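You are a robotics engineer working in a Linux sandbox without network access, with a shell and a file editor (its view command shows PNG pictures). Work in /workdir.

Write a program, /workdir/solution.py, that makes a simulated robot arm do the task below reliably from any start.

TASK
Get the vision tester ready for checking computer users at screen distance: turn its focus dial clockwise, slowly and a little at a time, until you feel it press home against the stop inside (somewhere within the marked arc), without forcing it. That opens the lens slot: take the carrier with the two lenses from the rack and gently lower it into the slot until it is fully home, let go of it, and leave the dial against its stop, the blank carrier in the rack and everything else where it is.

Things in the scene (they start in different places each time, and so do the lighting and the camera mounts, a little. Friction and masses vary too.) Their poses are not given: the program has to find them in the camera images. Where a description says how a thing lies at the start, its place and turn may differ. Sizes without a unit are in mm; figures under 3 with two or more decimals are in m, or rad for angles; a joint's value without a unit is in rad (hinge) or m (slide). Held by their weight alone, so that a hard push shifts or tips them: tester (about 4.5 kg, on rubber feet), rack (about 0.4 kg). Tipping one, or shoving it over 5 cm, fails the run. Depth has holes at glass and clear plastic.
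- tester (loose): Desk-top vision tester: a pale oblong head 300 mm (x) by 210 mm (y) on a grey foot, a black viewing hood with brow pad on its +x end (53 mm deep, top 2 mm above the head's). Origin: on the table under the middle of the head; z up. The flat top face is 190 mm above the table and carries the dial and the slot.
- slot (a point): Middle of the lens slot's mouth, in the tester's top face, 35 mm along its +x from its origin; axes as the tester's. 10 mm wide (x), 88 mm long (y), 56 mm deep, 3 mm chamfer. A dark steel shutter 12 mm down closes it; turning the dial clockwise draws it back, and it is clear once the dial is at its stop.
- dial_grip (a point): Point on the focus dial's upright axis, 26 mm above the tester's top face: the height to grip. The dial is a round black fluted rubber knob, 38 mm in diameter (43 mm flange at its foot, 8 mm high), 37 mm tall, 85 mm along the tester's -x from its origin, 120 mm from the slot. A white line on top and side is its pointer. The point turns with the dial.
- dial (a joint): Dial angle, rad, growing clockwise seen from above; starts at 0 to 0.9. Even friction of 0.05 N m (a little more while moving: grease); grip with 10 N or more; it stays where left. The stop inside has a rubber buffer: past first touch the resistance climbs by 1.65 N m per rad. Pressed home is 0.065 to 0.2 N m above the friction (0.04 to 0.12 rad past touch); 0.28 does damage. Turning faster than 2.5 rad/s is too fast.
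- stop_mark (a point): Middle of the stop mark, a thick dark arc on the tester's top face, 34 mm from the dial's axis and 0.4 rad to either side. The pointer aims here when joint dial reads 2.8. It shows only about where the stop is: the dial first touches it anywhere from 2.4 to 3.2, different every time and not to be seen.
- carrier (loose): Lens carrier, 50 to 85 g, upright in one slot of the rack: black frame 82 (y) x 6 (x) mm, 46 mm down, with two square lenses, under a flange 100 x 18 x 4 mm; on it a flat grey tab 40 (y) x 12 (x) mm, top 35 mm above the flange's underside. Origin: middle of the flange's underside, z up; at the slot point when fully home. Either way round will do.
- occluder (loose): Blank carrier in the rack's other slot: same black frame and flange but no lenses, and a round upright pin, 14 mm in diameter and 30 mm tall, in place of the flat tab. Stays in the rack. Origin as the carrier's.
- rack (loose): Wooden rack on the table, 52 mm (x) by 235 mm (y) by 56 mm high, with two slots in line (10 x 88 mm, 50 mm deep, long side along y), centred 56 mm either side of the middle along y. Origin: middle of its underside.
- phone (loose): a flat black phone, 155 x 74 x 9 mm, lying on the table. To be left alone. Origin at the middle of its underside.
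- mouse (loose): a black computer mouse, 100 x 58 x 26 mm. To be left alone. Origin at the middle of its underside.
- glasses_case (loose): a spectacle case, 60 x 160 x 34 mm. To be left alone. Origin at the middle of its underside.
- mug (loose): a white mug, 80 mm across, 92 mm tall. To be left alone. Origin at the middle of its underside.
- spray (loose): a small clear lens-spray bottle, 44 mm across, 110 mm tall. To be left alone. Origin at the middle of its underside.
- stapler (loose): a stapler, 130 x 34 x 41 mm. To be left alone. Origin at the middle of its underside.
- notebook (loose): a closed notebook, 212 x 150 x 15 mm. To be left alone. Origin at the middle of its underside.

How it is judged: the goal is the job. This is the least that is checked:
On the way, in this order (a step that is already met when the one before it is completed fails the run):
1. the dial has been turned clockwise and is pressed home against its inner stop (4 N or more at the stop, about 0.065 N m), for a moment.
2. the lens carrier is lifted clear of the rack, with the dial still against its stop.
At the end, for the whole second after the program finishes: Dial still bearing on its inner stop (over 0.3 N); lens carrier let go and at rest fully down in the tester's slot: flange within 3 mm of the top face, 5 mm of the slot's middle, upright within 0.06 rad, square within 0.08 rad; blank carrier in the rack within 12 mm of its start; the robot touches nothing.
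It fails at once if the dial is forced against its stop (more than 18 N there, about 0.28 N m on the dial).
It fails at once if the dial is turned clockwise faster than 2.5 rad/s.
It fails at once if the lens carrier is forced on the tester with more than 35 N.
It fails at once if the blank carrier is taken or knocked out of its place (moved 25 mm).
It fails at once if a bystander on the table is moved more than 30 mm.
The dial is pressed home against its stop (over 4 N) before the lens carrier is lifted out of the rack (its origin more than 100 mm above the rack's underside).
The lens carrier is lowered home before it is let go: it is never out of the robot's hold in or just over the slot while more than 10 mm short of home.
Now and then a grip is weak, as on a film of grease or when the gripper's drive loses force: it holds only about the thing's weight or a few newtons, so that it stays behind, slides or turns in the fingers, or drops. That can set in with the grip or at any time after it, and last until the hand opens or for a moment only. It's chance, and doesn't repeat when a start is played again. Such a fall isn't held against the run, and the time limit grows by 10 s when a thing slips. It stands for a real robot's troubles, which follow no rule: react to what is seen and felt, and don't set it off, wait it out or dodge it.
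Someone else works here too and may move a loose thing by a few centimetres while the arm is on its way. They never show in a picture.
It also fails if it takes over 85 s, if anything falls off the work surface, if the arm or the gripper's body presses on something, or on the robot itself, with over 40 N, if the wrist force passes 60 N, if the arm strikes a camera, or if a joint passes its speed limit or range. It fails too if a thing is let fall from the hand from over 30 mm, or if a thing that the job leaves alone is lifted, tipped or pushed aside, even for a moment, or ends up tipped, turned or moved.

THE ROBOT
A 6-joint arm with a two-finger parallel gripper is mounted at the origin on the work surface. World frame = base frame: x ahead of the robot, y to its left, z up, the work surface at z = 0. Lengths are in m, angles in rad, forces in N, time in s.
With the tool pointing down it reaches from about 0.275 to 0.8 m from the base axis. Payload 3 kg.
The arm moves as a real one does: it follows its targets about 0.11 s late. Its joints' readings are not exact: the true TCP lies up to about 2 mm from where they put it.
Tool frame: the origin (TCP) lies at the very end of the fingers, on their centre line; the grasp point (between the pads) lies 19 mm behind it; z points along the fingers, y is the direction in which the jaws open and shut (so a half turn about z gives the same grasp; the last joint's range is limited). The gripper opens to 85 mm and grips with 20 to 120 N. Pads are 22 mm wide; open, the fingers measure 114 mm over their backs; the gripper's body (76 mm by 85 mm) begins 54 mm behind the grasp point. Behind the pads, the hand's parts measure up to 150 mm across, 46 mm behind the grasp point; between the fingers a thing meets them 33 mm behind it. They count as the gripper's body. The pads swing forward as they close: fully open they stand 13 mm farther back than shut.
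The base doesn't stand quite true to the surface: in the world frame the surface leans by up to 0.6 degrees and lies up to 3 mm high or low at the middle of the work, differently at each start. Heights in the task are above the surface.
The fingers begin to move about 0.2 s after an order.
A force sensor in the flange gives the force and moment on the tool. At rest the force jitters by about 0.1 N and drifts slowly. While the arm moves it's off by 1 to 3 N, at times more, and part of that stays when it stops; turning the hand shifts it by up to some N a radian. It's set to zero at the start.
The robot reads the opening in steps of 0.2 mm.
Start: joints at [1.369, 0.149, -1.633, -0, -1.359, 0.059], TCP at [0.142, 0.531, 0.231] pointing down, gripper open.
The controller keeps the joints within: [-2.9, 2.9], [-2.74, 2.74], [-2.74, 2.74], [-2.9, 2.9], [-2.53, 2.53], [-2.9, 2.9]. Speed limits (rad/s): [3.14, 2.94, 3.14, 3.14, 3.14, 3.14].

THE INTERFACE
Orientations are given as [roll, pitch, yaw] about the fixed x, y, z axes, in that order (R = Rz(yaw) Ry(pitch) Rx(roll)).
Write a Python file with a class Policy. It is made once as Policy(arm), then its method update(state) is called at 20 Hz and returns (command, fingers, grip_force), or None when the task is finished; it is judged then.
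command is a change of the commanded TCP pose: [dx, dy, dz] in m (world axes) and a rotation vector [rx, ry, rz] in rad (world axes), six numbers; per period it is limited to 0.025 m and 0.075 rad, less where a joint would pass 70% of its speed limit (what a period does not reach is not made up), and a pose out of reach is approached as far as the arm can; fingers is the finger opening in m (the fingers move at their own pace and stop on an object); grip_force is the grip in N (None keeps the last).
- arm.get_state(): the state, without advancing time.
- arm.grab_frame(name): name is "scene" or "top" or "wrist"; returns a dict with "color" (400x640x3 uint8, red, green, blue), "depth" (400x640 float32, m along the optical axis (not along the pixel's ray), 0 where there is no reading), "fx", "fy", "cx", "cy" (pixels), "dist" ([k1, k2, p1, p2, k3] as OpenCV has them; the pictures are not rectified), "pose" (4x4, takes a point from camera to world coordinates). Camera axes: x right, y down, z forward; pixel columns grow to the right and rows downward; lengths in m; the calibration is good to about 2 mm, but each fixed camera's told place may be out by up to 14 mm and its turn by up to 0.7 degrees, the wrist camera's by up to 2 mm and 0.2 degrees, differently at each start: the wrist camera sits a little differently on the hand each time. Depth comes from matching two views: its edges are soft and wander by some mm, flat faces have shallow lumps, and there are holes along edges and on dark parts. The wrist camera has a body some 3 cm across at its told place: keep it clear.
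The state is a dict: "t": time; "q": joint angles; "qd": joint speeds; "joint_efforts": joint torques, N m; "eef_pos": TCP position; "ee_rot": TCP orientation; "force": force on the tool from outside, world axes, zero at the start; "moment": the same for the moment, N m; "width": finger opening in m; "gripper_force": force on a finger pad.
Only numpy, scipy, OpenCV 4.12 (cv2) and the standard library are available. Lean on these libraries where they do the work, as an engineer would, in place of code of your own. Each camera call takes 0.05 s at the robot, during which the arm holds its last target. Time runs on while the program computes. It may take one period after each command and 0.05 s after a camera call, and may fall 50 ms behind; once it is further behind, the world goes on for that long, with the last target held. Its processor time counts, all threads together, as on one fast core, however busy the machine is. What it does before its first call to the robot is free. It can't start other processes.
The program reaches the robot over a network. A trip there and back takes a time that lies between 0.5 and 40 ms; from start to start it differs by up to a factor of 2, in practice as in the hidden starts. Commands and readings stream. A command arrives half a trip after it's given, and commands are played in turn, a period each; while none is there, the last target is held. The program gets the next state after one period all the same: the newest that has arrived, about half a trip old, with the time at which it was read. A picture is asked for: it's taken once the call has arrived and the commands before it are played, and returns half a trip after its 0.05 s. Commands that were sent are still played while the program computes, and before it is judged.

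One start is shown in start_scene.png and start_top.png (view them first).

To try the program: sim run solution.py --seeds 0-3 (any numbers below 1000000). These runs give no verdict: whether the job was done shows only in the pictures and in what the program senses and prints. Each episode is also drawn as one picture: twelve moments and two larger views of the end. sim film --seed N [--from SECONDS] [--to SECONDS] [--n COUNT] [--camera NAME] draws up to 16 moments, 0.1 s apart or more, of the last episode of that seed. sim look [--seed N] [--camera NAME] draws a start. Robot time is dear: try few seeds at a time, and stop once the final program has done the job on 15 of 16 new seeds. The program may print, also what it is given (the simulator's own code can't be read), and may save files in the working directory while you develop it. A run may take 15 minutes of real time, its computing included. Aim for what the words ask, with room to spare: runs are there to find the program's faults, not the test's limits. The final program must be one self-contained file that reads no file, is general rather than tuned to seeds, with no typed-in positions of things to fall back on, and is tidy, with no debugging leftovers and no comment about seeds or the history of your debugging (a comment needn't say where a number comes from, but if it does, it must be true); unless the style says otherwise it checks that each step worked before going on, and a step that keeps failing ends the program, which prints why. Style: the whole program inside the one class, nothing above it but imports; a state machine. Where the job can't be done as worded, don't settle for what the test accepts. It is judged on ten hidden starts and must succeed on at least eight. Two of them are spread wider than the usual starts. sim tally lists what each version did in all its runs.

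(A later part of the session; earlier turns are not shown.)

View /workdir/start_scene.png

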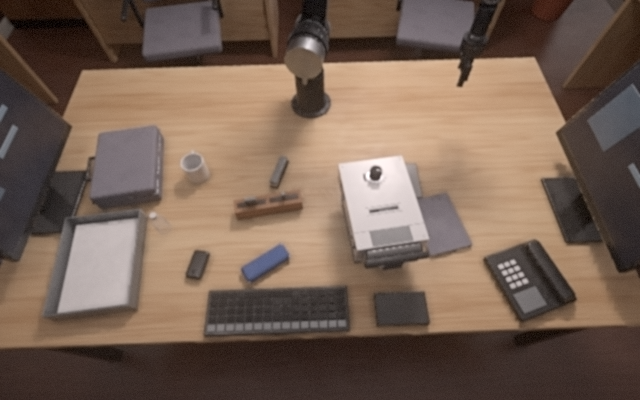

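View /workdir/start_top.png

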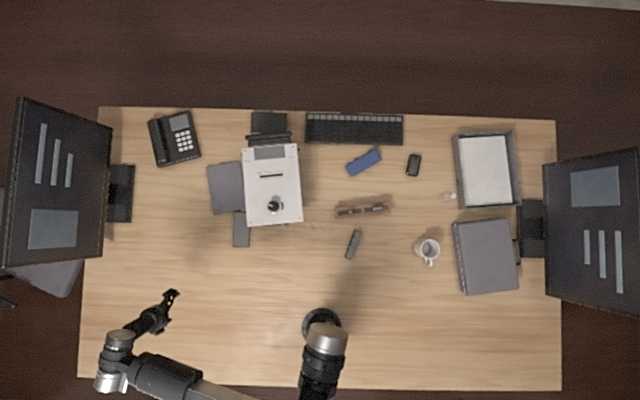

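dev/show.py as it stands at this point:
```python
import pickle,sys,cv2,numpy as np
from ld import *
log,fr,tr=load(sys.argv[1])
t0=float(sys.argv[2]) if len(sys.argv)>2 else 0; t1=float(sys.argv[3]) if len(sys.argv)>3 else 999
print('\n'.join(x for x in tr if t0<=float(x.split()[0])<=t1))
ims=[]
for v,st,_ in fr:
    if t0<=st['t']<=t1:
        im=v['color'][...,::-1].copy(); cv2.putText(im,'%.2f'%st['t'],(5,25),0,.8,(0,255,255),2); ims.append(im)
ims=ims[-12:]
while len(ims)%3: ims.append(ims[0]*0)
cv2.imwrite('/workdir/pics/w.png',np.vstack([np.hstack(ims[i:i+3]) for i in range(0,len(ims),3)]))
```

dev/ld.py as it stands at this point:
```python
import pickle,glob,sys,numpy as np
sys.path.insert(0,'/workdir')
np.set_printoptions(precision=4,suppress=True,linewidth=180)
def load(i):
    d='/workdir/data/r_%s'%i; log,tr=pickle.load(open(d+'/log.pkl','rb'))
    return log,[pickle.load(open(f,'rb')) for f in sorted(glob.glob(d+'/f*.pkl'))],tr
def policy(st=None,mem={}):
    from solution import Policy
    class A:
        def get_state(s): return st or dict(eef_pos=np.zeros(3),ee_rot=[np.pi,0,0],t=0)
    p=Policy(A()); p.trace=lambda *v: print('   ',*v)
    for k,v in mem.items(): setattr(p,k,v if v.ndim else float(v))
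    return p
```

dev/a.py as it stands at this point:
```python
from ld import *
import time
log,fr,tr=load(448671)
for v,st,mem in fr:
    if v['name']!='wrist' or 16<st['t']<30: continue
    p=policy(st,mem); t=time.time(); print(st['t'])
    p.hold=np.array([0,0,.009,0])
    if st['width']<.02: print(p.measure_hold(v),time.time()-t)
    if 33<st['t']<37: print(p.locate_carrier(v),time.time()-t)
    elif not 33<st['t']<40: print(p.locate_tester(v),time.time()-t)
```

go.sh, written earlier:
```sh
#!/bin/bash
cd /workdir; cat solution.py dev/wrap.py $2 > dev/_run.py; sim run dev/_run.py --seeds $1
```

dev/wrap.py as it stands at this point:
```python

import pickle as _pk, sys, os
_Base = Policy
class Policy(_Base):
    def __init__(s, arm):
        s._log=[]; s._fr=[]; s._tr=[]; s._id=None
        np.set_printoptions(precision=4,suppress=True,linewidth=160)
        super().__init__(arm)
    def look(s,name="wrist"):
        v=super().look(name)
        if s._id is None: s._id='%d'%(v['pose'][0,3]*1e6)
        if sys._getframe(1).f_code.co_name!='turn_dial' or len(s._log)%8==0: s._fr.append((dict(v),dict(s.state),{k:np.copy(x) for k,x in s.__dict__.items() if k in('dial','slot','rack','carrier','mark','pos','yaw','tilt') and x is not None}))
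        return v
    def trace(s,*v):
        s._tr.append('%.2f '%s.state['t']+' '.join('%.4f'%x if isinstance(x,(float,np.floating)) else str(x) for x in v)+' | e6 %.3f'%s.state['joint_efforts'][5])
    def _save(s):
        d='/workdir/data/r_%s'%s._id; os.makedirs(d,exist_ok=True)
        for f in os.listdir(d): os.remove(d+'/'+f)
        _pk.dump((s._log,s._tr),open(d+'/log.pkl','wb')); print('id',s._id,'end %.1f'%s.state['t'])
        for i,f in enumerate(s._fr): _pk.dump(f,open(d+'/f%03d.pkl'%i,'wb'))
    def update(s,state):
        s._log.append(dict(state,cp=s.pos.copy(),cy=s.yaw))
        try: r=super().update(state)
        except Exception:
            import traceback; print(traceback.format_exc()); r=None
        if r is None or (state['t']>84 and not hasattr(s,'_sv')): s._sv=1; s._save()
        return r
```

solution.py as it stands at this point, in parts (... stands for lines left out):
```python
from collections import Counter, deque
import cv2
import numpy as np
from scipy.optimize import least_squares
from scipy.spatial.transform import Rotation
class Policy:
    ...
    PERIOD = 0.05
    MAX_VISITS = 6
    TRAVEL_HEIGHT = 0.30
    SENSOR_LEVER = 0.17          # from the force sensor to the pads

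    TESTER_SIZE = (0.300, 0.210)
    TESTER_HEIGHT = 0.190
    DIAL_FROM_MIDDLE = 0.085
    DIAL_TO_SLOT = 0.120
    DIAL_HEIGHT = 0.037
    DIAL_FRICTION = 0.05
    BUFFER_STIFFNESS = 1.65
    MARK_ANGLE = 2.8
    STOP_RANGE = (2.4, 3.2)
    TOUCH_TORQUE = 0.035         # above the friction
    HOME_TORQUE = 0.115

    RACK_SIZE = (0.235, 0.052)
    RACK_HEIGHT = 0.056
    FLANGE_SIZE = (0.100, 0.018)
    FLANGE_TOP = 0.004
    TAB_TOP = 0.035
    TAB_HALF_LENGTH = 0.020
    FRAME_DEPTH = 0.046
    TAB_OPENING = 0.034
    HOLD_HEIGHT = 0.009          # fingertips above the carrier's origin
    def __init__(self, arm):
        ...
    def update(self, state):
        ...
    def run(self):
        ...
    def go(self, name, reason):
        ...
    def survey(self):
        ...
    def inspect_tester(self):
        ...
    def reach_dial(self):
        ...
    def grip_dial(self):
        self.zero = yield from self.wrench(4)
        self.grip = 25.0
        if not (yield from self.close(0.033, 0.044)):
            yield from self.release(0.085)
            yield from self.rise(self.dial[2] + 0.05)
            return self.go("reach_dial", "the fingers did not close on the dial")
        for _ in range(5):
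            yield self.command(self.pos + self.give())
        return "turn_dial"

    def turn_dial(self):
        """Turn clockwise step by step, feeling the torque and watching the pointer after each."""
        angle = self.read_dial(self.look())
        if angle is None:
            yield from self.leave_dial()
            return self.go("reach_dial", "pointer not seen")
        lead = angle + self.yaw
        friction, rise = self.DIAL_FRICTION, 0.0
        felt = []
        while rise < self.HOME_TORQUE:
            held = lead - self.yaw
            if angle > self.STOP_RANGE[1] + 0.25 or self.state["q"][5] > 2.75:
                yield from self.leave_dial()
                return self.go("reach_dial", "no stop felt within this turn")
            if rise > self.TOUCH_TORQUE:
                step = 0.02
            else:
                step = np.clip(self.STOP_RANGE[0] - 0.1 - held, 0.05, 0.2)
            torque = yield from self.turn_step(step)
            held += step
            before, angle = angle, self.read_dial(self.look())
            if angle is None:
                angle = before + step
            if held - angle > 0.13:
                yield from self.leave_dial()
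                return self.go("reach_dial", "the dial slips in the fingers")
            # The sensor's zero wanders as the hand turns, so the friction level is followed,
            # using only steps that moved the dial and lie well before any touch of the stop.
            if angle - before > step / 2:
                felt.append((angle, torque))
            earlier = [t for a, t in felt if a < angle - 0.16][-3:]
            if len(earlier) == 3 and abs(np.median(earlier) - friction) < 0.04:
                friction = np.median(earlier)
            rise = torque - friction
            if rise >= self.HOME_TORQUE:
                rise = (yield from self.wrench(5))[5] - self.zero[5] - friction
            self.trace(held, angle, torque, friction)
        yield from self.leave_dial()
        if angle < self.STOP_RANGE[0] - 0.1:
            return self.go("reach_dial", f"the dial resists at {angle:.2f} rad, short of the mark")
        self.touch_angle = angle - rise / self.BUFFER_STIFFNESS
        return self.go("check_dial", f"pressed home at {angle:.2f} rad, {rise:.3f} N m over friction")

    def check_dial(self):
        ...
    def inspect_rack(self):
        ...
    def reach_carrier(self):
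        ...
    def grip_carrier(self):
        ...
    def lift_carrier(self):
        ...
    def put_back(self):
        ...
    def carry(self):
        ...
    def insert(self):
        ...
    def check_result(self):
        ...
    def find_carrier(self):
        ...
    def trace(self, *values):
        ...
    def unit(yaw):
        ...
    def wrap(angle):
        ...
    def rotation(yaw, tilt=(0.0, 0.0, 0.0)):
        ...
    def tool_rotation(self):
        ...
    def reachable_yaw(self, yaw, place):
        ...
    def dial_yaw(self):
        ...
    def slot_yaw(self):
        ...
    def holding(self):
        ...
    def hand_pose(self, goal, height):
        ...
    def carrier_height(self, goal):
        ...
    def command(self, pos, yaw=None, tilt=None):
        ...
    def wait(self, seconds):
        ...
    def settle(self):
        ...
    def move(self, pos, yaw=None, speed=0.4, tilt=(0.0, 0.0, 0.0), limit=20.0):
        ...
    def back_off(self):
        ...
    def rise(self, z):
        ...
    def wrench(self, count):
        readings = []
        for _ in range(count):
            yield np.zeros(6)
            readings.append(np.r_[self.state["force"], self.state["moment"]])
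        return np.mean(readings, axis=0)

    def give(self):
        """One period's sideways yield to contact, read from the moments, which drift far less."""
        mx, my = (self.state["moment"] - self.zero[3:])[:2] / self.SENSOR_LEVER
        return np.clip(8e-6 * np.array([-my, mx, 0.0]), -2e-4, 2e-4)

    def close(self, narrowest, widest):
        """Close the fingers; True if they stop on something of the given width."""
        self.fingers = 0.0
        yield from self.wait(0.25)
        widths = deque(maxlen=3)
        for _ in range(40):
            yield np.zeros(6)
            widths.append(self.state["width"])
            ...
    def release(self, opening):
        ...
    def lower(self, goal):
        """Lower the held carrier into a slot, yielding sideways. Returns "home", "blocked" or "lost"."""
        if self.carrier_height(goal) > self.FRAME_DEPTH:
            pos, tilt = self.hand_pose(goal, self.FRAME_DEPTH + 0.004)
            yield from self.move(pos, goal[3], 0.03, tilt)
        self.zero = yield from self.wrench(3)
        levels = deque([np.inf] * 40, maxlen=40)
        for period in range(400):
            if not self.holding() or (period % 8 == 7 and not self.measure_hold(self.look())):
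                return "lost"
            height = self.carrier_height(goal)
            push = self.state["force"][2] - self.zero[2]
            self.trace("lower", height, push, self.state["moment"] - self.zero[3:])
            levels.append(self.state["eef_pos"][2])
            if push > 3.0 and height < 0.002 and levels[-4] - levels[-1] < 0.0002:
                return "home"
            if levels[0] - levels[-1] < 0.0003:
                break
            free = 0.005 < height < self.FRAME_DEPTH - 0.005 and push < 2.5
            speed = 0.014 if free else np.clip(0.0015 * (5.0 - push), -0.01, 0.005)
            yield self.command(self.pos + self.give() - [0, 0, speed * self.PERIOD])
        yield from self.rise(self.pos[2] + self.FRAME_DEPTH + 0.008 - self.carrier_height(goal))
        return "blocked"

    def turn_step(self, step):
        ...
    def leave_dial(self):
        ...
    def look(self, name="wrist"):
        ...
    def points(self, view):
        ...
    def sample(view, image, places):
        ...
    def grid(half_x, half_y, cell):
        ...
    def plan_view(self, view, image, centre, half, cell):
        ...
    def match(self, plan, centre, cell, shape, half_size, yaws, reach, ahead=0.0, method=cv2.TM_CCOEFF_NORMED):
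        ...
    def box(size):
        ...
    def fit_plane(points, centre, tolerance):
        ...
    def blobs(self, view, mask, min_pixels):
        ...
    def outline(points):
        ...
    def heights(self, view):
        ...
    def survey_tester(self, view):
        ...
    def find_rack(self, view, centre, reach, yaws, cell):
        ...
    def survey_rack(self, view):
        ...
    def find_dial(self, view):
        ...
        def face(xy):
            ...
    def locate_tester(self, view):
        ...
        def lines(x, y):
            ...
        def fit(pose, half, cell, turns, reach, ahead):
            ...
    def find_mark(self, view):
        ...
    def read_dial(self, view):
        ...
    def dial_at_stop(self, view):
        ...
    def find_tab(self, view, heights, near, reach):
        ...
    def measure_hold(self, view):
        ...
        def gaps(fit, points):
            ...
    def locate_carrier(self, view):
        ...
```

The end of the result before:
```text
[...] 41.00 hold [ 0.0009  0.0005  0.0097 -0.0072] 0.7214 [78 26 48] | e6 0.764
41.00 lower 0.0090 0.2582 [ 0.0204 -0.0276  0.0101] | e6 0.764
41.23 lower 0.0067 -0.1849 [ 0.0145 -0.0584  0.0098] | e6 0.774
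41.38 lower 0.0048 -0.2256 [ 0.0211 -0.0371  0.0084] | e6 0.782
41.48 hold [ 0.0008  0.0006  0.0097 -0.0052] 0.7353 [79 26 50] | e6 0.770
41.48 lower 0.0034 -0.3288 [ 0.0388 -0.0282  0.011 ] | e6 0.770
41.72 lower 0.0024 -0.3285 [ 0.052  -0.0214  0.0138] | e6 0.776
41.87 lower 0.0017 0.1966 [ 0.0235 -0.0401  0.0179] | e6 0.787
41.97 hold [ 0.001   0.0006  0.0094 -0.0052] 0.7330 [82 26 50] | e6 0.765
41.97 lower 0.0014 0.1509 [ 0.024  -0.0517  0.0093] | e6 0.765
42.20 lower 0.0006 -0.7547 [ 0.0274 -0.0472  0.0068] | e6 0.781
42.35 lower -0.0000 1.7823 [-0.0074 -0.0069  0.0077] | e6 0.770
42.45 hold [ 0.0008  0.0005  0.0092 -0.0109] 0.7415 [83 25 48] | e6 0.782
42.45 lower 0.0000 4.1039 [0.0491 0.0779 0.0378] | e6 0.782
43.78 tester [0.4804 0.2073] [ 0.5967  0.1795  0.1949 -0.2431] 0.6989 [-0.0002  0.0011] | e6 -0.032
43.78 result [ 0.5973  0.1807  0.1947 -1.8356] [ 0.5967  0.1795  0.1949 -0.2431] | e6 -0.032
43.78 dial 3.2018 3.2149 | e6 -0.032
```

```bash
cd /workdir; for i in 460264 443837 448671 449631; do python3 dev/show.py $i | grep -v -E "lower|hold|tester|carrier|rack" | tail -9; done; cat > dev/a.py <<'E'
from ld import *
for i in (460264,448671):
    log,fr,tr=load(i)
    for k,l in enumerate(log):
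        if 4.9<l['t']<22 and (k%10==0 or l['t']<6.3): print('%.2f %.2f'%(l['t'],l['cy']),((l['cp']-log[100]['cp'])*1e3).round(1),((l['eef_pos']-log[100]['cp'])*1e3).round(1),l['force'].round(1),l['moment'].round(2),round(l['width'],4),round(l['gripper_force'],1))
E
python3 dev/a.py
```

```text
18.21 3.1500 3.1462 -0.0319 -0.0252 | e6 0.834
18.63 3.2000 3.1937 0.0050 -0.0252 | e6 0.876
19.06 3.2500 3.2425 0.0413 -0.0294 | e6 0.925
19.43 3.2700 3.2612 0.0696 -0.0294 | e6 0.941
19.82 3.2900 3.2810 0.0844 -0.0294 | e6 0.955
20.53 3.3100 3.3026 0.1197 -0.0294 | e6 0.971
21.68 dial 3.2031 3.2149 | e6 0.727
43.78 result [ 0.5973  0.1807  0.1947 -1.8356] [ 0.5967  0.1795  0.1949 -0.2431] | e6 -0.032
43.78 dial 3.2018 3.2149 | e6 -0.032
16.88 2.7818 2.7823 0.0281 0.0323 | e6 0.838
17.31 2.8318 2.8297 0.0700 0.0216 | e6 0.883
17.69 2.8518 2.8514 0.0909 0.0157 | e6 0.900
18.07 2.8718 2.8699 0.1026 0.0157 | e6 0.928
18.46 2.8918 2.8898 0.1190 0.0157 | e6 0.956
19.18 2.9118 2.9091 0.1530 0.0157 | e6 0.983
20.23 dial 2.8182 2.8342 | e6 0.679
41.58 result [ 0.5967  0.1413  0.1901 -1.3577] [0.5956 0.1393 0.1904 0.2263] | e6 -0.843
41.58 dial 2.8197 2.8342 | e6 -0.843
18.15 3.0500 3.0474 0.0848 0.0425 | e6 0.862
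18.52 3.0700 3.0688 0.1022 0.0458 | e6 0.891
18.90 3.0900 3.0915 0.1220 0.0458 | e6 0.916
19.27 3.1100 3.1101 0.1415 0.0458 | e6 0.936
19.66 3.1300 3.1281 0.1588 0.0458 | e6 0.960
20.38 3.1500 3.1460 0.1880 0.0458 | e6 0.967
21.43 dial 3.0571 3.0611 | e6 0.739
43.81 result [ 0.6046  0.1771  0.1911 -1.7859] [ 0.6045  0.1763  0.1914 -0.2072] | e6 -0.442
43.81 dial 3.0540 3.0611 | e6 -0.442
16.91 2.6703 2.6711 0.0263 0.0289 | e6 0.828
17.32 2.7203 2.7209 0.0415 0.0304 | e6 0.831
17.74 2.7703 2.7707 0.0680 0.0338 | e6 0.850
18.16 2.8203 2.8146 0.1143 0.0358 | e6 0.916
18.52 2.8403 2.8462 0.1363 0.0358 | e6 0.935
19.21 2.8603 2.8607 0.1525 0.0358 | e6 0.953
20.31 dial 2.8066 2.7871 | e6 0.758
39.90 result [ 0.5716  0.1121  0.1894 -1.5225] [0.5711 0.1115 0.1896 0.0374] | e6 -0.923
39.90 dial 2.7968 2.7871 | e6 -0.923
4.92 1.40 [-0.2  0.3 -0. ] [-0.4  0.6  0.7] [-0.6  0.6 -0.3] [0.01 0.03 0.  ] 0.085 0.0
4.97 1.40 [-0.2  0.3 -0. ] [-0.3  0.7  0.5] [-1.   0.5 -0.5] [0.02 0.03 0.01] 0.085 0.0
5.02 1.40 [-0.2  0.3 -0. ] [-0.3  0.7  0.5] [-1.3  0.4 -0.5] [0.01 0.05 0.  ] 0.085 0.0
5.15 1.40 [0. 0. 0.] [-0.2  0.7  0.5] [-1.3  0.4 -0.5] [ 0.02  0.04 -0.  ] 0.085 0.0
5.20 1.40 [0. 0. 0.] [-0.2  0.7  0.5] [-1.4  0.4 -0.6] [ 0.02  0.04 -0.01] 0.085 0.0
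5.25 1.40 [0. 0. 0.] [-0.2  0.7  0.5] [-1.4 -0.1 -0.4] [0.02 0.03 0.  ] 0.085 0.0
5.30 1.40 [0. 0. 0.] [-0.2  0.7  0.5] [-1.1  0.5 -0.5] [0.01 0.04 0.01] 0.085 0.0
5.35 1.40 [0. 0. 0.] [-0.2  0.7  0.5] [-1.   0.6  0. ] [ 0.01  0.04 -0.01] 0.085 0.0
5.40 1.40 [0. 0. 0.] [-0.2  0.7  0.5] [-1.3  0.4 -0.5] [0.01 0.05 0.02] 0.085 0.0
5.45 1.40 [0. 0. 0.] [-0.2  0.7  0.5] [-1.2  0.3 -0.3] [ 0.01  0.04 -0.01] 0.085 0.0
5.50 1.40 [0. 0. 0.] [-0.2  0.7  0.5] [-1.4  0.2 -0.6] [-0.    0.03  0.01] 0.085 0.0
5.55 1.40 [0. 0. 0.] [-0.2  0.7  0.5] [-1.1  0.1 -0.1] [ 0.01  0.03 -0.  ] 0.085 0.0
5.60 1.40 [0. 0. 0.] [-0.2  0.7  0.5] [-1.4 -0.1 -0.7] [0.   0.04 0.  ] 0.0826 0.0
5.65 1.40 [0. 0. 0.] [-0.2  0.7  0.5] [-1.5  0.4 -0.2] [0.   0.04 0.  ] 0.0761 0.0
5.70 1.40 [0. 0. 0.] [-0.2  0.7  0.5] [-1.5  0.4 -0.5] [ 0.01  0.04 -0.  ] 0.0694 0.0
5.75 1.40 [0. 0. 0.] [-0.2  0.7  0.5] [-1.2  0.2 -0.5] [-0.    0.04  0.  ] 0.0623 0.0
5.80 1.40 [0. 0. 0.] [-0.2  0.7  0.5] [-1.3  0.3 -0.5] [ 0.01  0.04 -0.  ] 0.0549 0.0
5.85 1.40 [0. 0. 0.] [-0.2  0.7  0.5] [-1.2  0.2 -0.4] [0.01 0.04 0.01] 0.0472 0.0
5.90 1.40 [0. 0. 0.] [-0.2  0.7  0.5] [-1.2  0.3 -0.3] [ 0.01  0.03 -0.  ] 0.0396 0.0
5.95 1.40 [0. 0. 0.] [-0.4  0.8  0.6] [-15.8   1.7  15.8] [0.45 3.07 0.01] 0.037 23.5
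6.00 1.40 [0. 0. 0.] [-0.4  0.8  0.6] [-15.2   1.7  15.3] [ 0.34  2.97 -0.  ] 0.037 23.4
6.05 1.40 [0. 0. 0.] [-0.4  0.8  0.6] [-15.7   1.7  15.4] [ 0.37  2.98 -0.01] 0.037 23.4
6.10 1.40 [-0.1  0.   0. ] [-0.4  0.8  0.6] [-15.6   2.1  15.4] [0.38 2.98 0.  ] 0.037 23.4
6.15 1.40 [-0.3  0.   0. ] [-0.4  0.8  0.6] [-15.4   1.7  15.1] [ 0.37  2.98 -0.  ] 0.037 23.4
6.20 1.40 [-0.4  0.1  0. ] [-0.4  0.8  0.6] [-15.6   1.9  15.4] [ 0.38  2.98 -0.  ] 0.037 23.4
6.25 1.40 [-0.6  0.1  0. ] [-0.4  0.8  0.6] [-15.7   1.9  15.3] [ 0.37  2.98 -0.01] 0.037 23.4
6.53 1.32 [-1.1  0.1  0. ] [-0.4  0.8  0.6] [-16.1   1.4  15.7] [0.37 3.05 0.09] 0.037 23.5
7.12 1.12 [-2.4  0.5  0. ] [-0.7  0.9  0.3] [-11.1   1.7  30.5] [0.29 2.23 0.07] 0.037 24.4
7.70 0.92 [-3.2  0.6  0. ] [-1.1  0.9  0.3] [-1.4  1.8 28. ] [0.4  0.6  0.06] 0.037 24.3
8.28 0.72 [-3.5  0.9  0. ] [-1.2  0.9  0.3] [ 0.2  2.1 27.9] [0.64 0.41 0.07] 0.037 24.2
8.85 0.52 [-3.5  0.9  0. ] [-1.4  1.2  0.3] [ 2.3 -1.1 27.3] [0.11 0.04 0.05] 0.037 24.2
9.43 0.32 [-3.5  1.   0. ] [-1.4  1.3  0.3] [ 2.4 -2.5 27.5] [0.11 0.04 0.05] 0.037 24.2
10.01 0.12 [-3.5  1.   0. ] [-1.4  1.4  0.3] [ 1.3 -3.7 27.2] [0.   0.25 0.04] 0.037 24.2
10.59 -0.08 [-3.5  1.   0. ] [-1.4  1.6  0.3] [ 3.4 -3.8 27.9] [0.08 0.06 0.02] 0.037 24.2
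11.18 -0.21 [-3.5  1.   0. ] [-1.4  1.6  0.3] [ 3.3 -4.8 26.6] [ 0.1  -0.11  0.01] 0.037 24.2
11.76 -0.26 [-3.4  1.1  0. ] [-1.4  1.7  0.3] [ 4.5 -4.8 27.2] [ 0.13 -0.21 -0.  ] 0.037 24.2
12.42 -0.36 [-3.4  1.1  0. ] [-1.4  1.7  0.3] [ 1.9 -5.  26.9] [0.06 0.09 0.01] 0.037 24.2
12.99 -0.41 [-3.4  1.2  0. ] [-1.4  1.7  0.3] [ 3.3 -5.7 27.7] [ 0.18  0.   -0.02] 0.037 24.2
13.65 -0.51 [-3.4  1.3  0. ] [-1.4  1.8  0.3] [ 2.2 -4.9 26.6] [ 0.26 -0.01 -0.  ] 0.037 24.2
14.23 -0.56 [-3.3  1.4  0. ] [-1.3  1.8  0.3] [ 2.9 -4.4 27.4] [ 0.41 -0.14 -0.01] 0.037 24.2
14.90 -0.64 [-3.2  1.6  0. ] [-1.3  1.8  0.4] [ 3.8 -4.2 26.4] [ 0.47 -0.22 -0.03] 0.037 24.1
15.47 -0.71 [-3.   1.7  0. ] [-1.4  2.   0.3] [ 4.8 -8.6 26.1] [-0.27 -0.52 -0.01] 0.037 24.1
16.05 -0.76 [-2.8  1.5  0. ] [-1.3  2.   0.3] [ 4.4 -8.1 26.4] [-0.28 -0.4  -0.03] 0.037 24.1
16.71 -0.86 [-2.5  1.4  0. ] [-1.3  2.   0.3] [ 4.9 -7.6 26. ] [-0.18 -0.52 -0.01] 0.037 24.1
17.29 -0.91 [-2.3  1.3  0. ] [-1.3  2.   0.4] [ 5.5 -8.9 25.5] [-0.14 -0.66 -0.02] 0.037 24.1
17.96 -1.01 [-1.9  1.2  0. ] [-1.3  2.   0.4] [ 5.4 -7.7 26. ] [-0.06 -0.74 -0.02] 0.037 24.1
18.53 -1.06 [-1.5  1.2  0. ] [-1.2  2.1  0.3] [ 4.7 -8.6 27.1] [-0.13 -0.55  0.  ] 0.037 24.1
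19.18 -1.13 [-1.2  1.2  0. ] [-1.2  2.1  0.4] [ 5.  -8.8 25.9] [-0.05 -0.64  0.04] 0.037 24.1
19.77 -1.15 [-0.9  1.2  0. ] [-1.2  2.1  0.4] [ 4.9 -7.8 26.2] [ 0.01 -0.7   0.08] 0.037 24.1
20.43 -1.17 [-0.6  1.2  0. ] [-1.2  2.1  0.4] [ 5.3 -7.6 25.7] [ 0.06 -0.75  0.11] 0.037 24.1
20.93 -1.17 [-0.6  1.2  1.9] [-1.6  1.9 -0.8] [ 0.8 -9.8 -1.2] [-0.33 -0.02 -0.09] 0.0612 0.0
21.43 -1.17 [-0.6  1.2 49. ] [-0.5  2.  46.5] [ 1.3 -8.6 -0.8] [-0.29 -0.05 -0.09] 0.085 0.0
4.92 1.38 [-0.4 -0.   0.1] [-0.8  0.9  3. ] [ 0.2 -0.6 -0.2] [ 0.01  0.   -0.  ] 0.085 0.0
4.97 1.38 [-0.4 -0.   0.1] [-0.8  0.9  1.6] [ 0.  -0.5 -0. ] [ 0.01  0.   -0.01] 0.085 0.0
5.02 1.38 [-0.4 -0.   0.1] [-0.8  0.9  0.8] [ 0.1  0.7 -0.6] [-0.01  0.    0.  ] 0.085 0.0
5.07 1.38 [-0.4 -0.   0.1] [-0.7  0.9  0.6] [-0.1 -0.1 -0.3] [0.01 0.   0.  ] 0.085 0.0
5.12 1.38 [-0.4 -0.   0.1] [-0.6  1.   0.6] [ 0.2 -0.2 -0.2] [ 0. -0. -0.] 0.085 0.0
5.38 1.38 [0. 0. 0.] [-0.6  1.   0.6] [0.3 0.1 0.1] [-0.01 -0.    0.  ] 0.085 0.0
5.42 1.38 [0. 0. 0.] [-0.6  1.   0.6] [ 0.2 -0.   0.1] [ 0.01 -0.01 -0.01] 0.085 0.0
5.47 1.38 [0. 0. 0.] [-0.6  1.   0.6] [ 0.4 -0.1  0.1] [-0.01  0.   -0.  ] 0.085 0.0
5.53 1.38 [0. 0. 0.] [-0.6  1.   0.6] [-0.1 -0.1  0. ] [-0.   -0.01 -0.01] 0.085 0.0
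5.58 1.38 [0. 0. 0.] [-0.6  1.   0.6] [ 0.1 -0.2  0.1] [ 0.01  0.01 -0.01] 0.085 0.0
5.62 1.38 [0. 0. 0.] [-0.6  1.   0.6] [ 0.2 -0.2  0.1] [-0.01  0.01  0.01] 0.085 0.0
5.67 1.38 [0. 0. 0.] [-0.6  1.   0.6] [-0.  -0.1  0.2] [-0.01  0.   -0.01] 0.085 0.0
5.72 1.38 [0. 0. 0.] [-0.6  1.   0.6] [ 0.2 -0.   0.3] [ 0. -0.  0.] 0.085 0.0
5.78 1.38 [0. 0. 0.] [-0.6  1.   0.4] [ 0.1 -0.4  0.4] [ 0.    0.01 -0.  ] 0.085 0.0
5.83 1.38 [0. 0. 0.] [-0.6  1.   0.1] [ 0.  -0.4  0.7] [-0.   -0.01 -0.  ] 0.0826 0.0
5.88 1.38 [0. 0. 0.] [-0.7  1.  -0.1] [-0.1 -0.2  0.7] [ 0.   -0.02 -0.01] 0.0761 0.0
5.92 1.38 [0. 0. 0.] [-0.7  0.9 -0.2] [-0.7 -0.2  0.9] [ 0.01 -0.02 -0.  ] 0.0694 0.0
5.97 1.38 [0. 0. 0.] [-0.7  0.9 -0.2] [-0.2 -0.1  0.7] [-0.   -0.01 -0.  ] 0.0623 0.0
6.03 1.38 [0. 0. 0.] [-0.7  0.9 -0.2] [-0.1 -0.   0.7] [ 0.   -0.01 -0.  ] 0.0549 0.0
6.08 1.38 [0. 0. 0.] [-0.6  0.9 -0.2] [-0.3  0.1  0.9] [ 0.01 -0.01  0.01] 0.0472 0.0
6.12 1.38 [0. 0. 0.] [-0.5  0.6 -0.2] [ 0.1 -0.   0.7] [-0.   -0.02 -0.  ] 0.0396 0.0
6.17 1.38 [0. 0. 0.] [-0.3  0.4 -0.1] [-0.7  2.2  9.4] [0.39 0.21 0.06] 0.037 24.1
6.22 1.38 [0. 0. 0.] [-0.3  0.4 -0.1] [-0.8  2.3  8.6] [0.41 0.24 0.05] 0.037 24.2
6.28 1.38 [0. 0. 0.] [-0.3  0.4 -0.1] [-0.8  2.3  8.4] [0.41 0.25 0.05] 0.037 24.2
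6.71 1.33 [-0.1  0.1  0. ] [-0.3  0.4 -0.1] [-0.3  1.8  7.7] [0.42 0.29 0.06] 0.037 24.2
7.29 1.13 [-0.4  0.4  0. ] [-0.4  0.4 -0.1] [-6.1  2.6 10.1] [0.66 1.07 0.07] 0.037 24.4
7.87 0.93 [-1.1  0.8  0. ] [-0.4  0.5 -0.1] [-9.1  4.3 10.7] [1.07 1.78 0.08] 0.037 24.6
8.44 0.73 [-2.1  1.4  0. ] [-0.5  0.5 -0.1] [-10.8   6.2  11.7] [1.57 2.33 0.07] 0.037 24.8
9.03 0.53 [-3.2  2.3  0. ] [-0.6  0.6 -0.2] [-13.    9.5  17.7] [2.35 2.43 0.06] 0.037 25.3
9.61 0.33 [-4.2  3.3  0. ] [-0.8  0.9 -0.3] [-8.5  5.4 22.6] [1.43 1.48 0.06] 0.037 25.5
10.19 0.13 [-4.7  3.9  0. ] [-1.   1.1 -0.3] [-3.5  2.5 20.7] [0.98 0.5  0.06] 0.037 25.4
10.77 -0.07 [-4.9  4.3  0. ] [-1.   1.4 -0.3] [-2.   1.  20.8] [0.61 0.24 0.07] 0.037 25.4
11.34 -0.27 [-5.   4.5  0. ] [-1.   1.6 -0.3] [-1.8  0.1 20.2] [0.43 0.01 0.05] 0.037 25.3
11.92 -0.42 [-5.   4.7  0. ] [-1.   1.7 -0.3] [-0.7 -0.2 20.6] [ 0.37 -0.17  0.07] 0.037 25.3
12.50 -0.47 [-4.8  4.9  0. ] [-1.   1.8 -0.3] [ 0.1 -0.7 19. ] [ 0.33 -0.34  0.04] 0.037 25.3
13.17 -0.57 [-4.6  5.   0. ] [-1.   1.8 -0.3] [ 0.5 -0.2 19.9] [ 0.34 -0.5   0.05] 0.037 25.2
13.74 -0.62 [-4.4  5.2  0. ] [-1.   1.9 -0.3] [ 1.9  0.3 17.9] [ 0.42 -0.73  0.04] 0.037 25.2
14.40 -0.69 [-4.1  5.4  0. ] [-0.9  1.9 -0.3] [ 1.1  0.2 19.1] [ 0.29 -0.5   0.05] 0.037 25.2
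14.98 -0.77 [-3.8  5.5  0. ] [-0.9  2.  -0.3] [ 1.1  1.  19.1] [ 0.37 -0.72  0.05] 0.037 25.2
15.57 -0.82 [-3.4  5.7  0. ] [-0.9  2.  -0.3] [ 1.9  2.1 19.6] [ 0.46 -0.89  0.04] 0.037 25.2
16.23 -0.92 [-3.  6.  0.] [-0.9  2.  -0.3] [ 3.3  1.  18.5] [ 0.57 -1.04  0.07] 0.037 25.2
16.80 -0.97 [-2.6  6.2  0. ] [-0.8  2.  -0.3] [ 2.   1.  18.1] [ 0.51 -0.9   0.05] 0.037 25.2
17.47 -1.07 [-2.2  6.4  0. ] [-0.7  2.1 -0.2] [ 1.7  1.2 12.9] [ 0.42 -0.79  0.05] 0.037 24.8
18.05 -1.12 [-2.   6.5  0. ] [-0.5  2.2 -0.3] [-3.9 -0.9 19.5] [-0.01  0.38  0.08] 0.037 25.2
18.70 -1.16 [-2.2  6.5  0. ] [-0.5  2.2 -0.3] [-4.1 -0.3 19.3] [0.06 0.28 0.11] 0.037 25.2
19.27 -1.18 [-2.3  6.6  0. ] [-0.5  2.2 -0.3] [-3.6  0.4 18.4] [0.1  0.16 0.14] 0.037 25.2
19.94 -1.22 [-2.3  6.6  0. ] [-0.5  2.2 -0.3] [-2.6  1.2 17.8] [0.16 0.03 0.19] 0.037 25.1
20.52 -1.22 [-2.3  6.7  0. ] [-0.5  2.2 -0.3] [-3.   0.7 17.3] [0.16 0.02 0.19] 0.037 25.1
21.02 -1.22 [-2.3  6.7 41.8] [-3.6  5.4 13.8] [-2.   1.4 -0.7] [ 0.01 -0.03 -0.01] 0.085 0.0
21.66 -1.22 [-2.3  6.7 55.5] [-2.7  6.9 48.9] [-2.  -0.1 -0.7] [-0.   -0.02 -0.  ] 0.085 0.0
```

```bash
cd /workdir; cat > dev/a.py <<'E'
from ld import *
for i in (460264,443837,448671,449631):
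    log,fr,tr=load(i); print(i)
    for v,st,mem in fr:
        if v['name']=='wrist' and 14<st['t']<22:
            p=policy(st,mem); p.trace=lambda *a:None
            a=p.read_dial(v); y0=p.dial[3]; p.find_dial0=p.find_dial
            p.find_dial=lambda v:(p.dial[:2],p.find_dial0(v)[1])
            ok=p.locate_tester(v); print('%.2f'%st['t'],ok,'a %.3f dyaw %.3f'%(a,p.slot[3]-y0),p.slot,'Mz %.3f e6 %.3f'%(st['moment'][2],st['joint_efforts'][5]),round(st['ee_rot'][2]+a,3))
for fn in sorted(glob.glob('data/p1_*')):
    log,fr=pickle.load(open(fn,'rb')); p=policy(); p.trace=lambda *a:None
    p.dial=p.survey_tester(dict(fr[0][1],name='top')); p.mark=-np.pi/2; p.locate_tester(dict(fr[1][1],name='wrist'));p.locate_tester(dict(fr[2][1],name='wrist')); d=p.dial.copy()
    p.find_dial0=p.find_dial;p.find_dial=lambda v:(d[:2],p.find_dial0(v)[1])
    for tag,f,st in fr[3:11]:
        print(tag,p.locate_tester(dict(f,name='wrist')),p.slot,st['joint_efforts'][5].round(3))
E
python3 dev/a.py
```

```text
460264
16.48 True a 2.944 dyaw 0.000 [ 0.5956  0.1785  0.1945 -0.2431] Mz -0.021 e6 0.827 2.131
19.43 True a 3.261 dyaw -0.005 [ 0.5957  0.179   0.1946 -0.2481] Mz 0.065 e6 0.941 2.13
21.68 True a 3.207 dyaw -0.005 [ 0.5958  0.1795  0.1948 -0.2481] Mz -0.082 e6 0.727 2.033
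443837
16.44 True a 2.731 dyaw -0.005 [0.5944 0.1401 0.1902 0.2163] Mz -0.000 e6 0.836 2.075
18.46 True a 2.890 dyaw -0.005 [0.595  0.1397 0.1902 0.2163] Mz 0.110 e6 0.956 2.074
20.23 True a 2.819 dyaw 0.000 [0.5949 0.1402 0.1903 0.2213] Mz -0.052 e6 0.679 1.981
448671
15.13 True a 2.697 dyaw 0.000 [ 0.6026  0.1753  0.1907 -0.2122] Mz 0.034 e6 0.838 1.92
21.43 True a 3.056 dyaw 0.000 [ 0.6032  0.1757  0.1908 -0.2122] Mz -0.017 e6 0.739 1.837
449631
16.49 True a 2.623 dyaw 0.000 [0.5712 0.1117 0.1894 0.0374] Mz 0.043 e6 0.828 1.674
18.89 True a 2.861 dyaw -0.005 [0.5712 0.1117 0.1895 0.0324] Mz 0.158 e6 0.949 1.672
20.31 True a 2.806 dyaw 0.000 [0.5712 0.1117 0.1895 0.0374] Mz -0.015 e6 0.758 1.624
open True [0.594  0.1359 0.1901 0.2207] -0.693
grip True [0.594  0.1359 0.1901 0.2207] -0.752
turn5 True [0.5933 0.1367 0.19   0.2207] 0.84
turn15 True [0.5933 0.1388 0.1901 0.2107] 0.844
turn25 True [0.5936 0.1396 0.1901 0.2257] 0.836
turn35 True [0.5942 0.1397 0.1902 0.2207] 0.82
turn45 True [0.5951 0.1402 0.1903 0.2157] 0.945
after True [0.595  0.1406 0.1903 0.2207] 0.676
open True [0.5715 0.1103 0.1892 0.0373] 0.47
grip True [0.5715 0.1103 0.1892 0.0373] -0.767
turn5 True [0.571  0.1103 0.1891 0.0373] 0.835
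turn15 True [0.571  0.1113 0.1892 0.0273] 0.839
turn25 True [0.5705 0.111  0.1893 0.0323] 0.841
turn35 True [0.571  0.1112 0.1894 0.0423] 0.835
turn45 True [0.5709 0.1119 0.1895 0.0373] 0.831
after True [0.5709 0.1118 0.1896 0.0373] 0.653
```

```bash
cd /workdir; python3 - <<'E'
s=open('solution.py').read()
def sub(a,b):
    global s
    assert s.count(a)==1,(a,s.count(a)); s=s.replace(a,b)
def rep(a,b,new):
    global s
    i=s.index(a); j=s.index(b,i); s=s[:i]+new+s[j:]
sub("    BUFFER_STIFFNESS = 1.65\n","")
sub("HOME_TORQUE = 0.115","HOME_TORQUE = 0.11")
sub("        self.touch_angle = angle - rise / self.BUFFER_STIFFNESS\n","")
sub("""            else:
                step = np.clip(self.STOP""","""            else:
                self.touch_angle = angle
                step = np.clip(self.STOP""")
sub("        self.grip = 25.0\n","        self.grip = 20.0\n")
rep("    def give(self)","    def close",'''    def give(self):
        """One period's yield to contact. The sideways force is read from the moments, which drift less."""
        mx, my = (self.state["moment"] - self.zero[3:])[:2] / self.SENSOR_LEVER
        force = np.array([-my, mx, self.state["force"][2] - self.zero[2]])
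        slack = np.array([1.5, 1.5, 4.0])
        return np.clip(2.5e-5 * (force - np.clip(force, -slack, slack)), -4e-4, 4e-4)

''')
sub("self.pos + self.give() - [0, 0, speed * self.PERIOD]","self.pos + np.r_[self.give()[:2], -speed * self.PERIOD]")
sub("for _ in range(5):\n            yield self.command(self.pos + self.give())","for _ in range(8):\n            yield self.command(self.pos + self.give())")
open('solution.py','w').write(s)
s=open('dev/wrap.py').read()
s=s.replace("        for i,f in enumerate(s._fr)","""        F=np.array([l['force'] for l in s._log]); W=np.array([l['width'] for l in s._log]); M=np.array([l['moment'] for l in s._log])
        for nm,m in (('dial',(W>.034)&(W<.039)),('tab',(W>.009)&(W<.013))):
            if m.any(): print(nm,'maxFz %.1f maxlat %.1f'%(abs(F[m,2]).max(),np.linalg.norm(M[m,:2],axis=1).max()/.17),end='; ')
        T=[x.split() for x in s._tr]; e=[float(x[-1]) for x in T if len(x)==8 and x[1][-1].isdigit()]
        print('e6 rise %.3f'%(e[-1]-np.median(e)) if e else '',[' '.join(x[2:4]) for x in T if x[1]=='dial'],[' '.join(x[2:-3]) for x in T if x[1]=='result'])
        for i,f in enumerate(s._fr)""")
open('dev/wrap.py','w').write(s)
E
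time dev/go.sh 4-11
```

```text
seed 4: ran (40.4 s, 0.76 s of it while the program computed)
  peaks (forces smoothed over 0.04 s; joint_speed as a share of its limit): {'wrist_N': 20.23, 'joint_speed': 0.3}
  printed:
     17.9 s  pressed home at 2.83 rad, 0.111 N m over friction -> check_dial
     38.8 s  carrier home, dial at its stop -> done
    id 443286 end 39.1
    dial maxFz 20.0 maxlat 10.5; tab maxFz 10.4 maxlat 2.8; e6 rise 0.097 ['2.7651 2.7504', '2.7664 2.7504'] ['[ 0.6019 0.0977 0.1921 -1.768 ] [ 0.6017 0.097 0.1925 -0.2081]']
seed 5: ran (55.41 s, 1.01 s of it while the program computed)
  peaks (forces smoothed over 0.04 s; joint_speed as a share of its limit): {'wrist_N': 19.67, 'joint_speed': 0.43}
  printed:
     22.2 s  pressed home at 2.93 rad, 0.113 N m over friction -> check_dial
     22.5 s  the dial did not stay at its stop -> reach_dial
     30.7 s  pressed home at 2.85 rad, 0.113 N m over friction -> check_dial
     53.8 s  carrier home, dial at its stop -> done
    id 446986 end 54.1
    dial maxFz 19.0 maxlat 15.4; tab maxFz 6.6 maxlat 2.6; e6 rise 0.101 ['2.7881 2.8213', '2.7847 2.7897', '2.7840 2.7897'] ['[ 0.559 0.2215 0.1902 -1.6885] [ 0.5581 0.2219 0.1905 -0.1082]']
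seed 6: ran (49.05 s, 0.68 s of it while the program computed)
  peaks (forces smoothed over 0.04 s; joint_speed as a share of its limit): {'wrist_N': 27.14, 'joint_speed': 0.33}
  printed:
     26.9 s  pressed home at 3.02 rad, 0.113 N m over friction -> check_dial
     47.5 s  carrier home, dial at its stop -> done
    id 480004 end 47.7
    dial maxFz 26.3 maxlat 16.4; tab maxFz 7.1 maxlat 3.0; e6 rise 0.079 ['2.9853 2.8820', '2.9825 2.8820'] ['[ 0.6259 0.0529 0.1941 -1.6431] [ 0.6252 0.0522 0.1944 -0.0619]']
seed 7: ran (46.18 s, 0.68 s of it while the program computed)
  peaks (forces smoothed over 0.04 s; joint_speed as a share of its limit): {'wrist_N': 22.99, 'joint_speed': 0.29}
  printed:
     22.8 s  pressed home at 3.25 rad, 0.125 N m over friction -> check_dial
     44.6 s  carrier home, dial at its stop -> done
    id 421143 end 44.9
    dial maxFz 23.8 maxlat 12.7; tab maxFz 6.4 maxlat 2.1; e6 rise 0.144 ['3.1689 3.1131', '3.1710 3.1131'] ['[ 0.6298 0.199 0.1945 -1.7058] [ 0.6297 0.1983 0.1948 -0.1387]']
seed 8: ran (39.78 s, 0.62 s of it while the program computed)
  peaks (forces smoothed over 0.04 s; joint_speed as a share of its limit): {'wrist_N': 22.52, 'joint_speed': 0.34}
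  printed:
     18.1 s  pressed home at 2.73 rad, 0.127 N m over friction -> check_dial
     38.2 s  carrier home, dial at its stop -> done
    id 473278 end 38.5
    dial maxFz 22.7 maxlat 9.9; tab maxFz 10.8 maxlat 1.8; e6 rise 0.095 ['2.6750 2.6002', '2.6610 2.6002'] ['[ 0.5994 0.1103 0.1906 -1.5472] [0.5995 0.1087 0.1909 0.0267]']
seed 9: ran (52.13 s, 0.82 s of it while the program computed)
  peaks (forces smoothed over 0.04 s; joint_speed as a share of its limit): {'wrist_N': 23.53, 'joint_speed': 0.43}
  printed:
     12.6 s  the dial slips in the fingers -> reach_dial
     27.8 s  pressed home at 3.18 rad, 0.125 N m over friction -> check_dial
     50.5 s  carrier home, dial at its stop -> done
    id 461367 end 50.8
    dial maxFz 18.4 maxlat 17.4; tab maxFz 5.4 maxlat 2.4; e6 rise 0.101 ['3.1203 3.0057', '3.1199 3.0057'] ['[ 0.5684 0.0964 0.1901 -1.4378] [0.5686 0.0956 0.1904 0.1308]']
seed 10: ran (45.19 s, 0.62 s of it while the program computed)
  peaks (forces smoothed over 0.04 s; joint_speed as a share of its limit): {'wrist_N': 21.67, 'joint_speed': 0.41}
  printed:
     22.4 s  pressed home at 3.24 rad, 0.148 N m over friction -> check_dial
     43.6 s  carrier home, dial at its stop -> done
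    id 483482 end 43.9
    dial maxFz 22.6 maxlat 15.1; tab maxFz 7.4 maxlat 2.6; e6 rise 0.169 ['3.1555 3.1439', '3.1482 3.1439'] ['[ 0.5464 0.0886 0.1913 -1.325 ] [0.5455 0.0882 0.1915 0.2394]']
seed 11: ran (48.63 s, 0.68 s of it while the program computed)
  peaks (forces smoothed over 0.04 s; joint_speed as a share of its limit): {'wrist_N': 16.66, 'joint_speed': 0.32}
  printed:
     24.5 s  pressed home at 3.31 rad, 0.132 N m over friction -> check_dial
     47.0 s  carrier home, dial at its stop -> done
    id 434081 end 47.3
    dial maxFz 15.1 maxlat 14.6; tab maxFz 7.5 maxlat 2.4; e6 rise 0.142 ['3.2240 3.1702', '3.2189 3.1702'] ['[ 0.6533 0.1264 0.1876 -1.8144] [ 0.6533 0.1254 0.188 -0.2377]']
seed 4 drawn, picture: /workdir/pics/film_25_4.png
seed 5 drawn, picture: /workdir/pics/film_25_5.png
seed 6 drawn, picture: /workdir/pics/film_25_6.png
seed 7 drawn, picture: /workdir/pics/film_25_7.png
seed 8 drawn, picture: /workdir/pics/film_25_8.png
seed 9 drawn, picture: /workdir/pics/film_25_9.png
seed 10 drawn, picture: /workdir/pics/film_25_10.png
seed 11 drawn, picture: /workdir/pics/film_25_11.png
8 run

real	3m24.723s
user	0m0.046s
sys	0m0.012s
```

```bash
cd /workdir; for i in 446986 480004 473278 461367 483482; do echo $i; python3 dev/show.py $i 0 32| grep -v -E "lower|hold|tester|carrier|rack|mark" | awk '{printf "%s %s %s %s %s %s\n",$1,$2,$3,$4,$5,$NF}'; done
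```

```text
446986
7.15 0.2502 0.2368 0.1098 0.0500 0.854
7.53 0.2702 0.2702 0.0796 0.0500 0.833
8.10 0.4702 0.4573 0.0955 0.0500 0.864
8.47 0.4902 0.4840 0.0918 0.0500 0.858
8.85 0.5102 0.4981 0.0857 0.0500 0.838
9.23 0.5302 0.5203 0.0459 0.0500 0.830
9.81 0.7302 0.7089 0.0621 0.0857 0.835
10.39 0.9302 0.9051 0.0642 0.0621 0.836
10.97 1.1302 1.1117 0.0564 0.0621 0.841
11.54 1.3302 1.3161 0.0339 0.0621 0.846
12.12 1.5302 1.5270 0.0109 0.0564 0.852
12.69 1.7302 1.9385 -0.0021 0.0339 0.841
13.27 1.9302 2.1055 -0.0389 0.0109 0.866
13.84 2.1302 2.3205 -0.0843 -0.0021 0.845
14.38 2.3000 2.4594 -0.0530 -0.0021 0.853
14.80 2.3500 2.5320 -0.0843 -0.0389 0.811
15.23 2.4000 2.5954 -0.0724 -0.0389 0.822
15.66 2.4500 2.6214 -0.1053 -0.0530 0.817
16.08 2.5000 2.6491 -0.0894 -0.0530 0.817
16.51 2.5500 2.6847 -0.1467 -0.0530 0.822
16.93 2.6000 2.7103 -0.0795 -0.0843 0.833
17.36 2.6500 2.7453 -0.0882 -0.0843 0.841
17.78 2.7000 2.7867 -0.1130 -0.0843 0.843
18.22 2.7500 2.8213 -0.0791 -0.0894 0.864
18.64 2.8000 2.8486 -0.0297 -0.1053 0.919
19.02 2.8200 2.8679 -0.0191 -0.1053 0.919
19.40 2.8400 2.9048 -0.0319 -0.0894 0.900
19.77 2.8600 2.9124 -0.0306 -0.0882 0.931
20.15 2.8800 2.9168 0.0019 -0.0882 0.958
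20.85 2.9000 2.9201 0.0330 -0.0882 1.019
21.48 2.9200 2.9350 0.0339 -0.0882 1.046
22.48 dial 2.7881 2.8213 | -0.051
29.28 2.8397 2.8328 0.1409 0.0500 0.902
29.98 2.8597 2.8493 0.1629 0.0500 0.947
31.03 dial 2.7847 2.7897 | 0.770
480004
7.69 1.0792 1.0742 0.1094 0.0500 0.835
8.06 1.0992 1.1057 0.0761 0.0500 0.840
8.62 1.2992 1.2942 0.1040 0.0500 0.847
8.99 1.3192 1.3165 0.0916 0.0500 0.840
9.36 1.3392 1.3403 0.0875 0.0500 0.824
9.72 1.3592 1.3532 0.0991 0.0500 0.826
10.09 1.3792 1.3799 0.0960 0.0500 0.830
10.46 1.3992 1.3967 0.0599 0.0500 0.823
11.03 1.5992 1.5977 0.0884 0.0500 0.826
11.39 1.6192 1.6225 0.1063 0.0500 0.830
11.76 1.6392 1.6432 0.1155 0.0500 0.837
12.12 1.6592 1.6625 0.0987 0.0500 0.810
12.49 1.6792 1.6827 0.1096 0.0500 0.834
12.86 1.6992 1.7007 0.1195 0.0500 0.827
13.22 1.7192 1.7217 0.1329 0.0500 0.831
13.59 1.7392 1.7413 0.1346 0.0500 0.829
13.96 1.7592 1.7623 0.1276 0.0884 0.834
14.32 1.7792 1.7802 0.1388 0.0884 0.816
14.69 1.7992 1.7978 0.1257 0.0884 0.834
15.06 1.8192 1.8209 0.1336 0.1063 0.834
15.62 2.0192 2.0155 0.1567 0.1336 0.846
16.19 2.2192 2.2177 0.1905 0.1336 0.837
16.56 2.2392 2.2449 0.1890 0.1336 0.830
16.93 2.2592 2.2679 0.1894 0.1336 0.829
17.29 2.2792 2.2901 0.1650 0.1336 0.833
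17.71 2.3292 2.3336 0.1785 0.1336 0.826
18.07 2.3492 2.3537 0.1784 0.1336 0.825
18.44 2.3692 2.3705 0.1810 0.1336 0.821
18.81 2.3892 2.3910 0.1959 0.1567 0.825
19.17 2.4092 2.4141 0.1916 0.1890 0.825
19.58 2.4592 2.4658 0.2126 0.1890 0.823
20.00 2.5092 2.5093 0.1927 0.1785 0.819
20.42 2.5592 2.5589 0.2022 0.1810 0.820
20.83 2.6092 2.6152 0.2009 0.1916 0.841
21.25 2.6592 2.6705 0.2324 0.1927 0.831
21.62 2.6792 2.6929 0.2162 0.1927 0.829
22.03 2.7292 2.7403 0.2136 0.2022 0.828
22.45 2.7792 2.7843 0.2393 0.2009 0.827
22.82 2.7992 2.8058 0.2136 0.2009 0.821
23.23 2.8492 2.8551 0.2572 0.2162 0.821
23.60 2.8692 2.8820 0.2388 0.2162 0.809
24.02 2.9192 2.9271 0.2833 0.2162 0.832
24.38 2.9392 2.9490 0.3005 0.2162 0.850
24.75 2.9592 2.9633 0.3045 0.2162 0.879
25.12 2.9792 2.9815 0.3138 0.2136 0.899
25.48 2.9992 3.0039 0.3131 0.2136 0.917
26.17 3.0192 3.0154 0.3576 0.2393 0.909
27.17 dial 2.9853 2.8820 | 0.187
473278
7.64 0.8365 0.8251 0.0466 0.0500 0.830
8.22 1.0365 1.0261 0.0364 0.0500 0.830
8.80 1.2365 1.2302 0.0055 0.0500 0.830
9.38 1.4365 1.4222 0.0044 0.0364 0.844
9.97 1.6365 1.6258 -0.0058 0.0055 0.836
10.54 1.8365 1.8306 -0.0135 0.0044 0.845
11.12 2.0365 2.0318 -0.0129 -0.0058 0.849
11.71 2.2365 2.2346 -0.0171 -0.0129 0.845
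12.18 2.3000 2.3054 -0.0170 -0.0129 0.811
12.62 2.3500 2.3511 -0.0196 -0.0129 0.826
13.05 2.4000 2.3995 -0.0304 -0.0135 0.815
13.47 2.4500 2.4496 -0.0114 -0.0135 0.820
13.91 2.5000 2.5013 -0.0352 -0.0170 0.834
14.34 2.5500 2.5501 -0.0178 -0.0171 0.844
14.77 2.6000 2.6002 -0.0143 -0.0196 0.829
15.20 2.6500 2.6538 0.0205 -0.0196 0.865
15.58 2.6700 2.6734 0.0409 -0.0304 0.877
15.96 2.6900 2.6957 0.0412 -0.0304 0.915
16.68 2.7100 2.7161 0.0945 -0.0178 0.926
17.30 2.7300 2.7343 0.1200 -0.0178 0.935
18.35 dial 2.6750 2.6002 | 0.958
461367
7.69 0.8138 0.7946 0.0696 0.0500 0.848
8.27 1.0138 0.9948 0.0703 0.0500 0.842
8.85 1.2138 1.1918 0.0744 0.0500 0.844
9.43 1.4138 1.4069 0.0908 0.0703 0.840
10.01 1.6138 1.6030 0.0896 0.0744 0.847
10.58 1.8138 1.9082 0.1005 0.0896 0.844
11.16 2.0138 1.9891 0.1243 0.0896 0.830
17.95 2.3000 2.3017 0.0709 0.0500 0.825
18.38 2.3500 2.3476 0.0762 0.0500 0.822
18.81 2.4000 2.4001 0.0640 0.0500 0.828
19.23 2.4500 2.4448 0.0704 0.0500 0.826
19.66 2.5000 2.5020 0.0675 0.0500 0.829
20.09 2.5500 2.5501 0.0636 0.0500 0.821
20.52 2.6000 2.5987 0.0675 0.0709 0.829
20.94 2.6500 2.6505 0.0871 0.0704 0.824
21.38 2.7000 2.7011 0.0643 0.0675 0.820
21.80 2.7500 2.7504 0.0644 0.0675 0.831
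22.23 2.8000 2.7960 0.0702 0.0675 0.819
22.66 2.8500 2.8543 0.0920 0.0675 0.822
23.08 2.9000 2.8922 0.0698 0.0675 0.829
23.52 2.9500 2.9575 0.0667 0.0644 0.827
23.94 3.0000 3.0057 0.0782 0.0644 0.835
24.37 3.0500 3.0507 0.1111 0.0702 0.830
24.75 3.0700 3.0731 0.1115 0.0702 0.834
25.12 3.0900 3.1020 0.1208 0.0702 0.856
25.50 3.1100 3.1166 0.1507 0.0702 0.886
25.88 3.1300 3.1403 0.1664 0.0698 0.899
26.26 3.1500 3.1611 0.1758 0.0698 0.912
26.97 3.1700 3.1797 0.1880 0.0698 0.931
28.02 dial 3.1203 3.0057 | 0.645
483482
7.72 0.9239 0.9080 0.0795 0.0500 0.834
8.30 1.1239 1.1089 0.0900 0.0500 0.828
8.68 1.1439 1.1358 0.0532 0.0500 0.823
9.26 1.3439 1.3221 0.0814 0.0795 0.847
9.84 1.5439 1.5285 0.0841 0.0814 0.832
10.43 1.7439 1.7284 0.0908 0.0814 0.846
11.01 1.9439 1.9309 0.0864 0.0841 0.834
11.59 2.1439 2.1240 0.1105 0.0864 0.827
12.12 2.3000 2.2884 0.1082 0.0908 0.820
12.55 2.3500 2.3401 0.0871 0.0908 0.812
12.98 2.4000 2.3887 0.1066 0.0908 0.825
13.42 2.4500 2.4373 0.0920 0.0908 0.826
13.85 2.5000 2.4883 0.1036 0.1082 0.826
14.28 2.5500 2.5448 0.0845 0.1082 0.831
14.71 2.6000 2.5949 0.0771 0.1066 0.827
15.13 2.6500 2.6443 0.0972 0.0920 0.830
15.57 2.7000 2.6949 0.1003 0.1036 0.825
16.00 2.7500 2.7472 0.1059 0.0920 0.830
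16.43 2.8000 2.7990 0.0987 0.0845 0.833
16.86 2.8500 2.8503 0.0918 0.0845 0.830
17.28 2.9000 2.8993 0.0924 0.0972 0.843
17.72 2.9500 2.9501 0.0920 0.1003 0.837
18.15 3.0000 2.9955 0.0698 0.1003 0.839
18.58 3.0500 3.0429 0.0920 0.0987 0.830
19.02 3.1000 3.0921 0.0778 0.0924 0.846
19.44 3.1500 3.1439 0.1227 0.0920 0.848
19.88 3.2000 3.1865 0.1558 0.0920 0.900
20.26 3.2200 3.2053 0.1991 0.0920 0.930
20.98 3.2400 3.2240 0.2027 0.0920 0.973
21.60 3.2600 3.2449 0.2387 0.0920 1.001
22.70 dial 3.1555 3.1439 | -0.077
```

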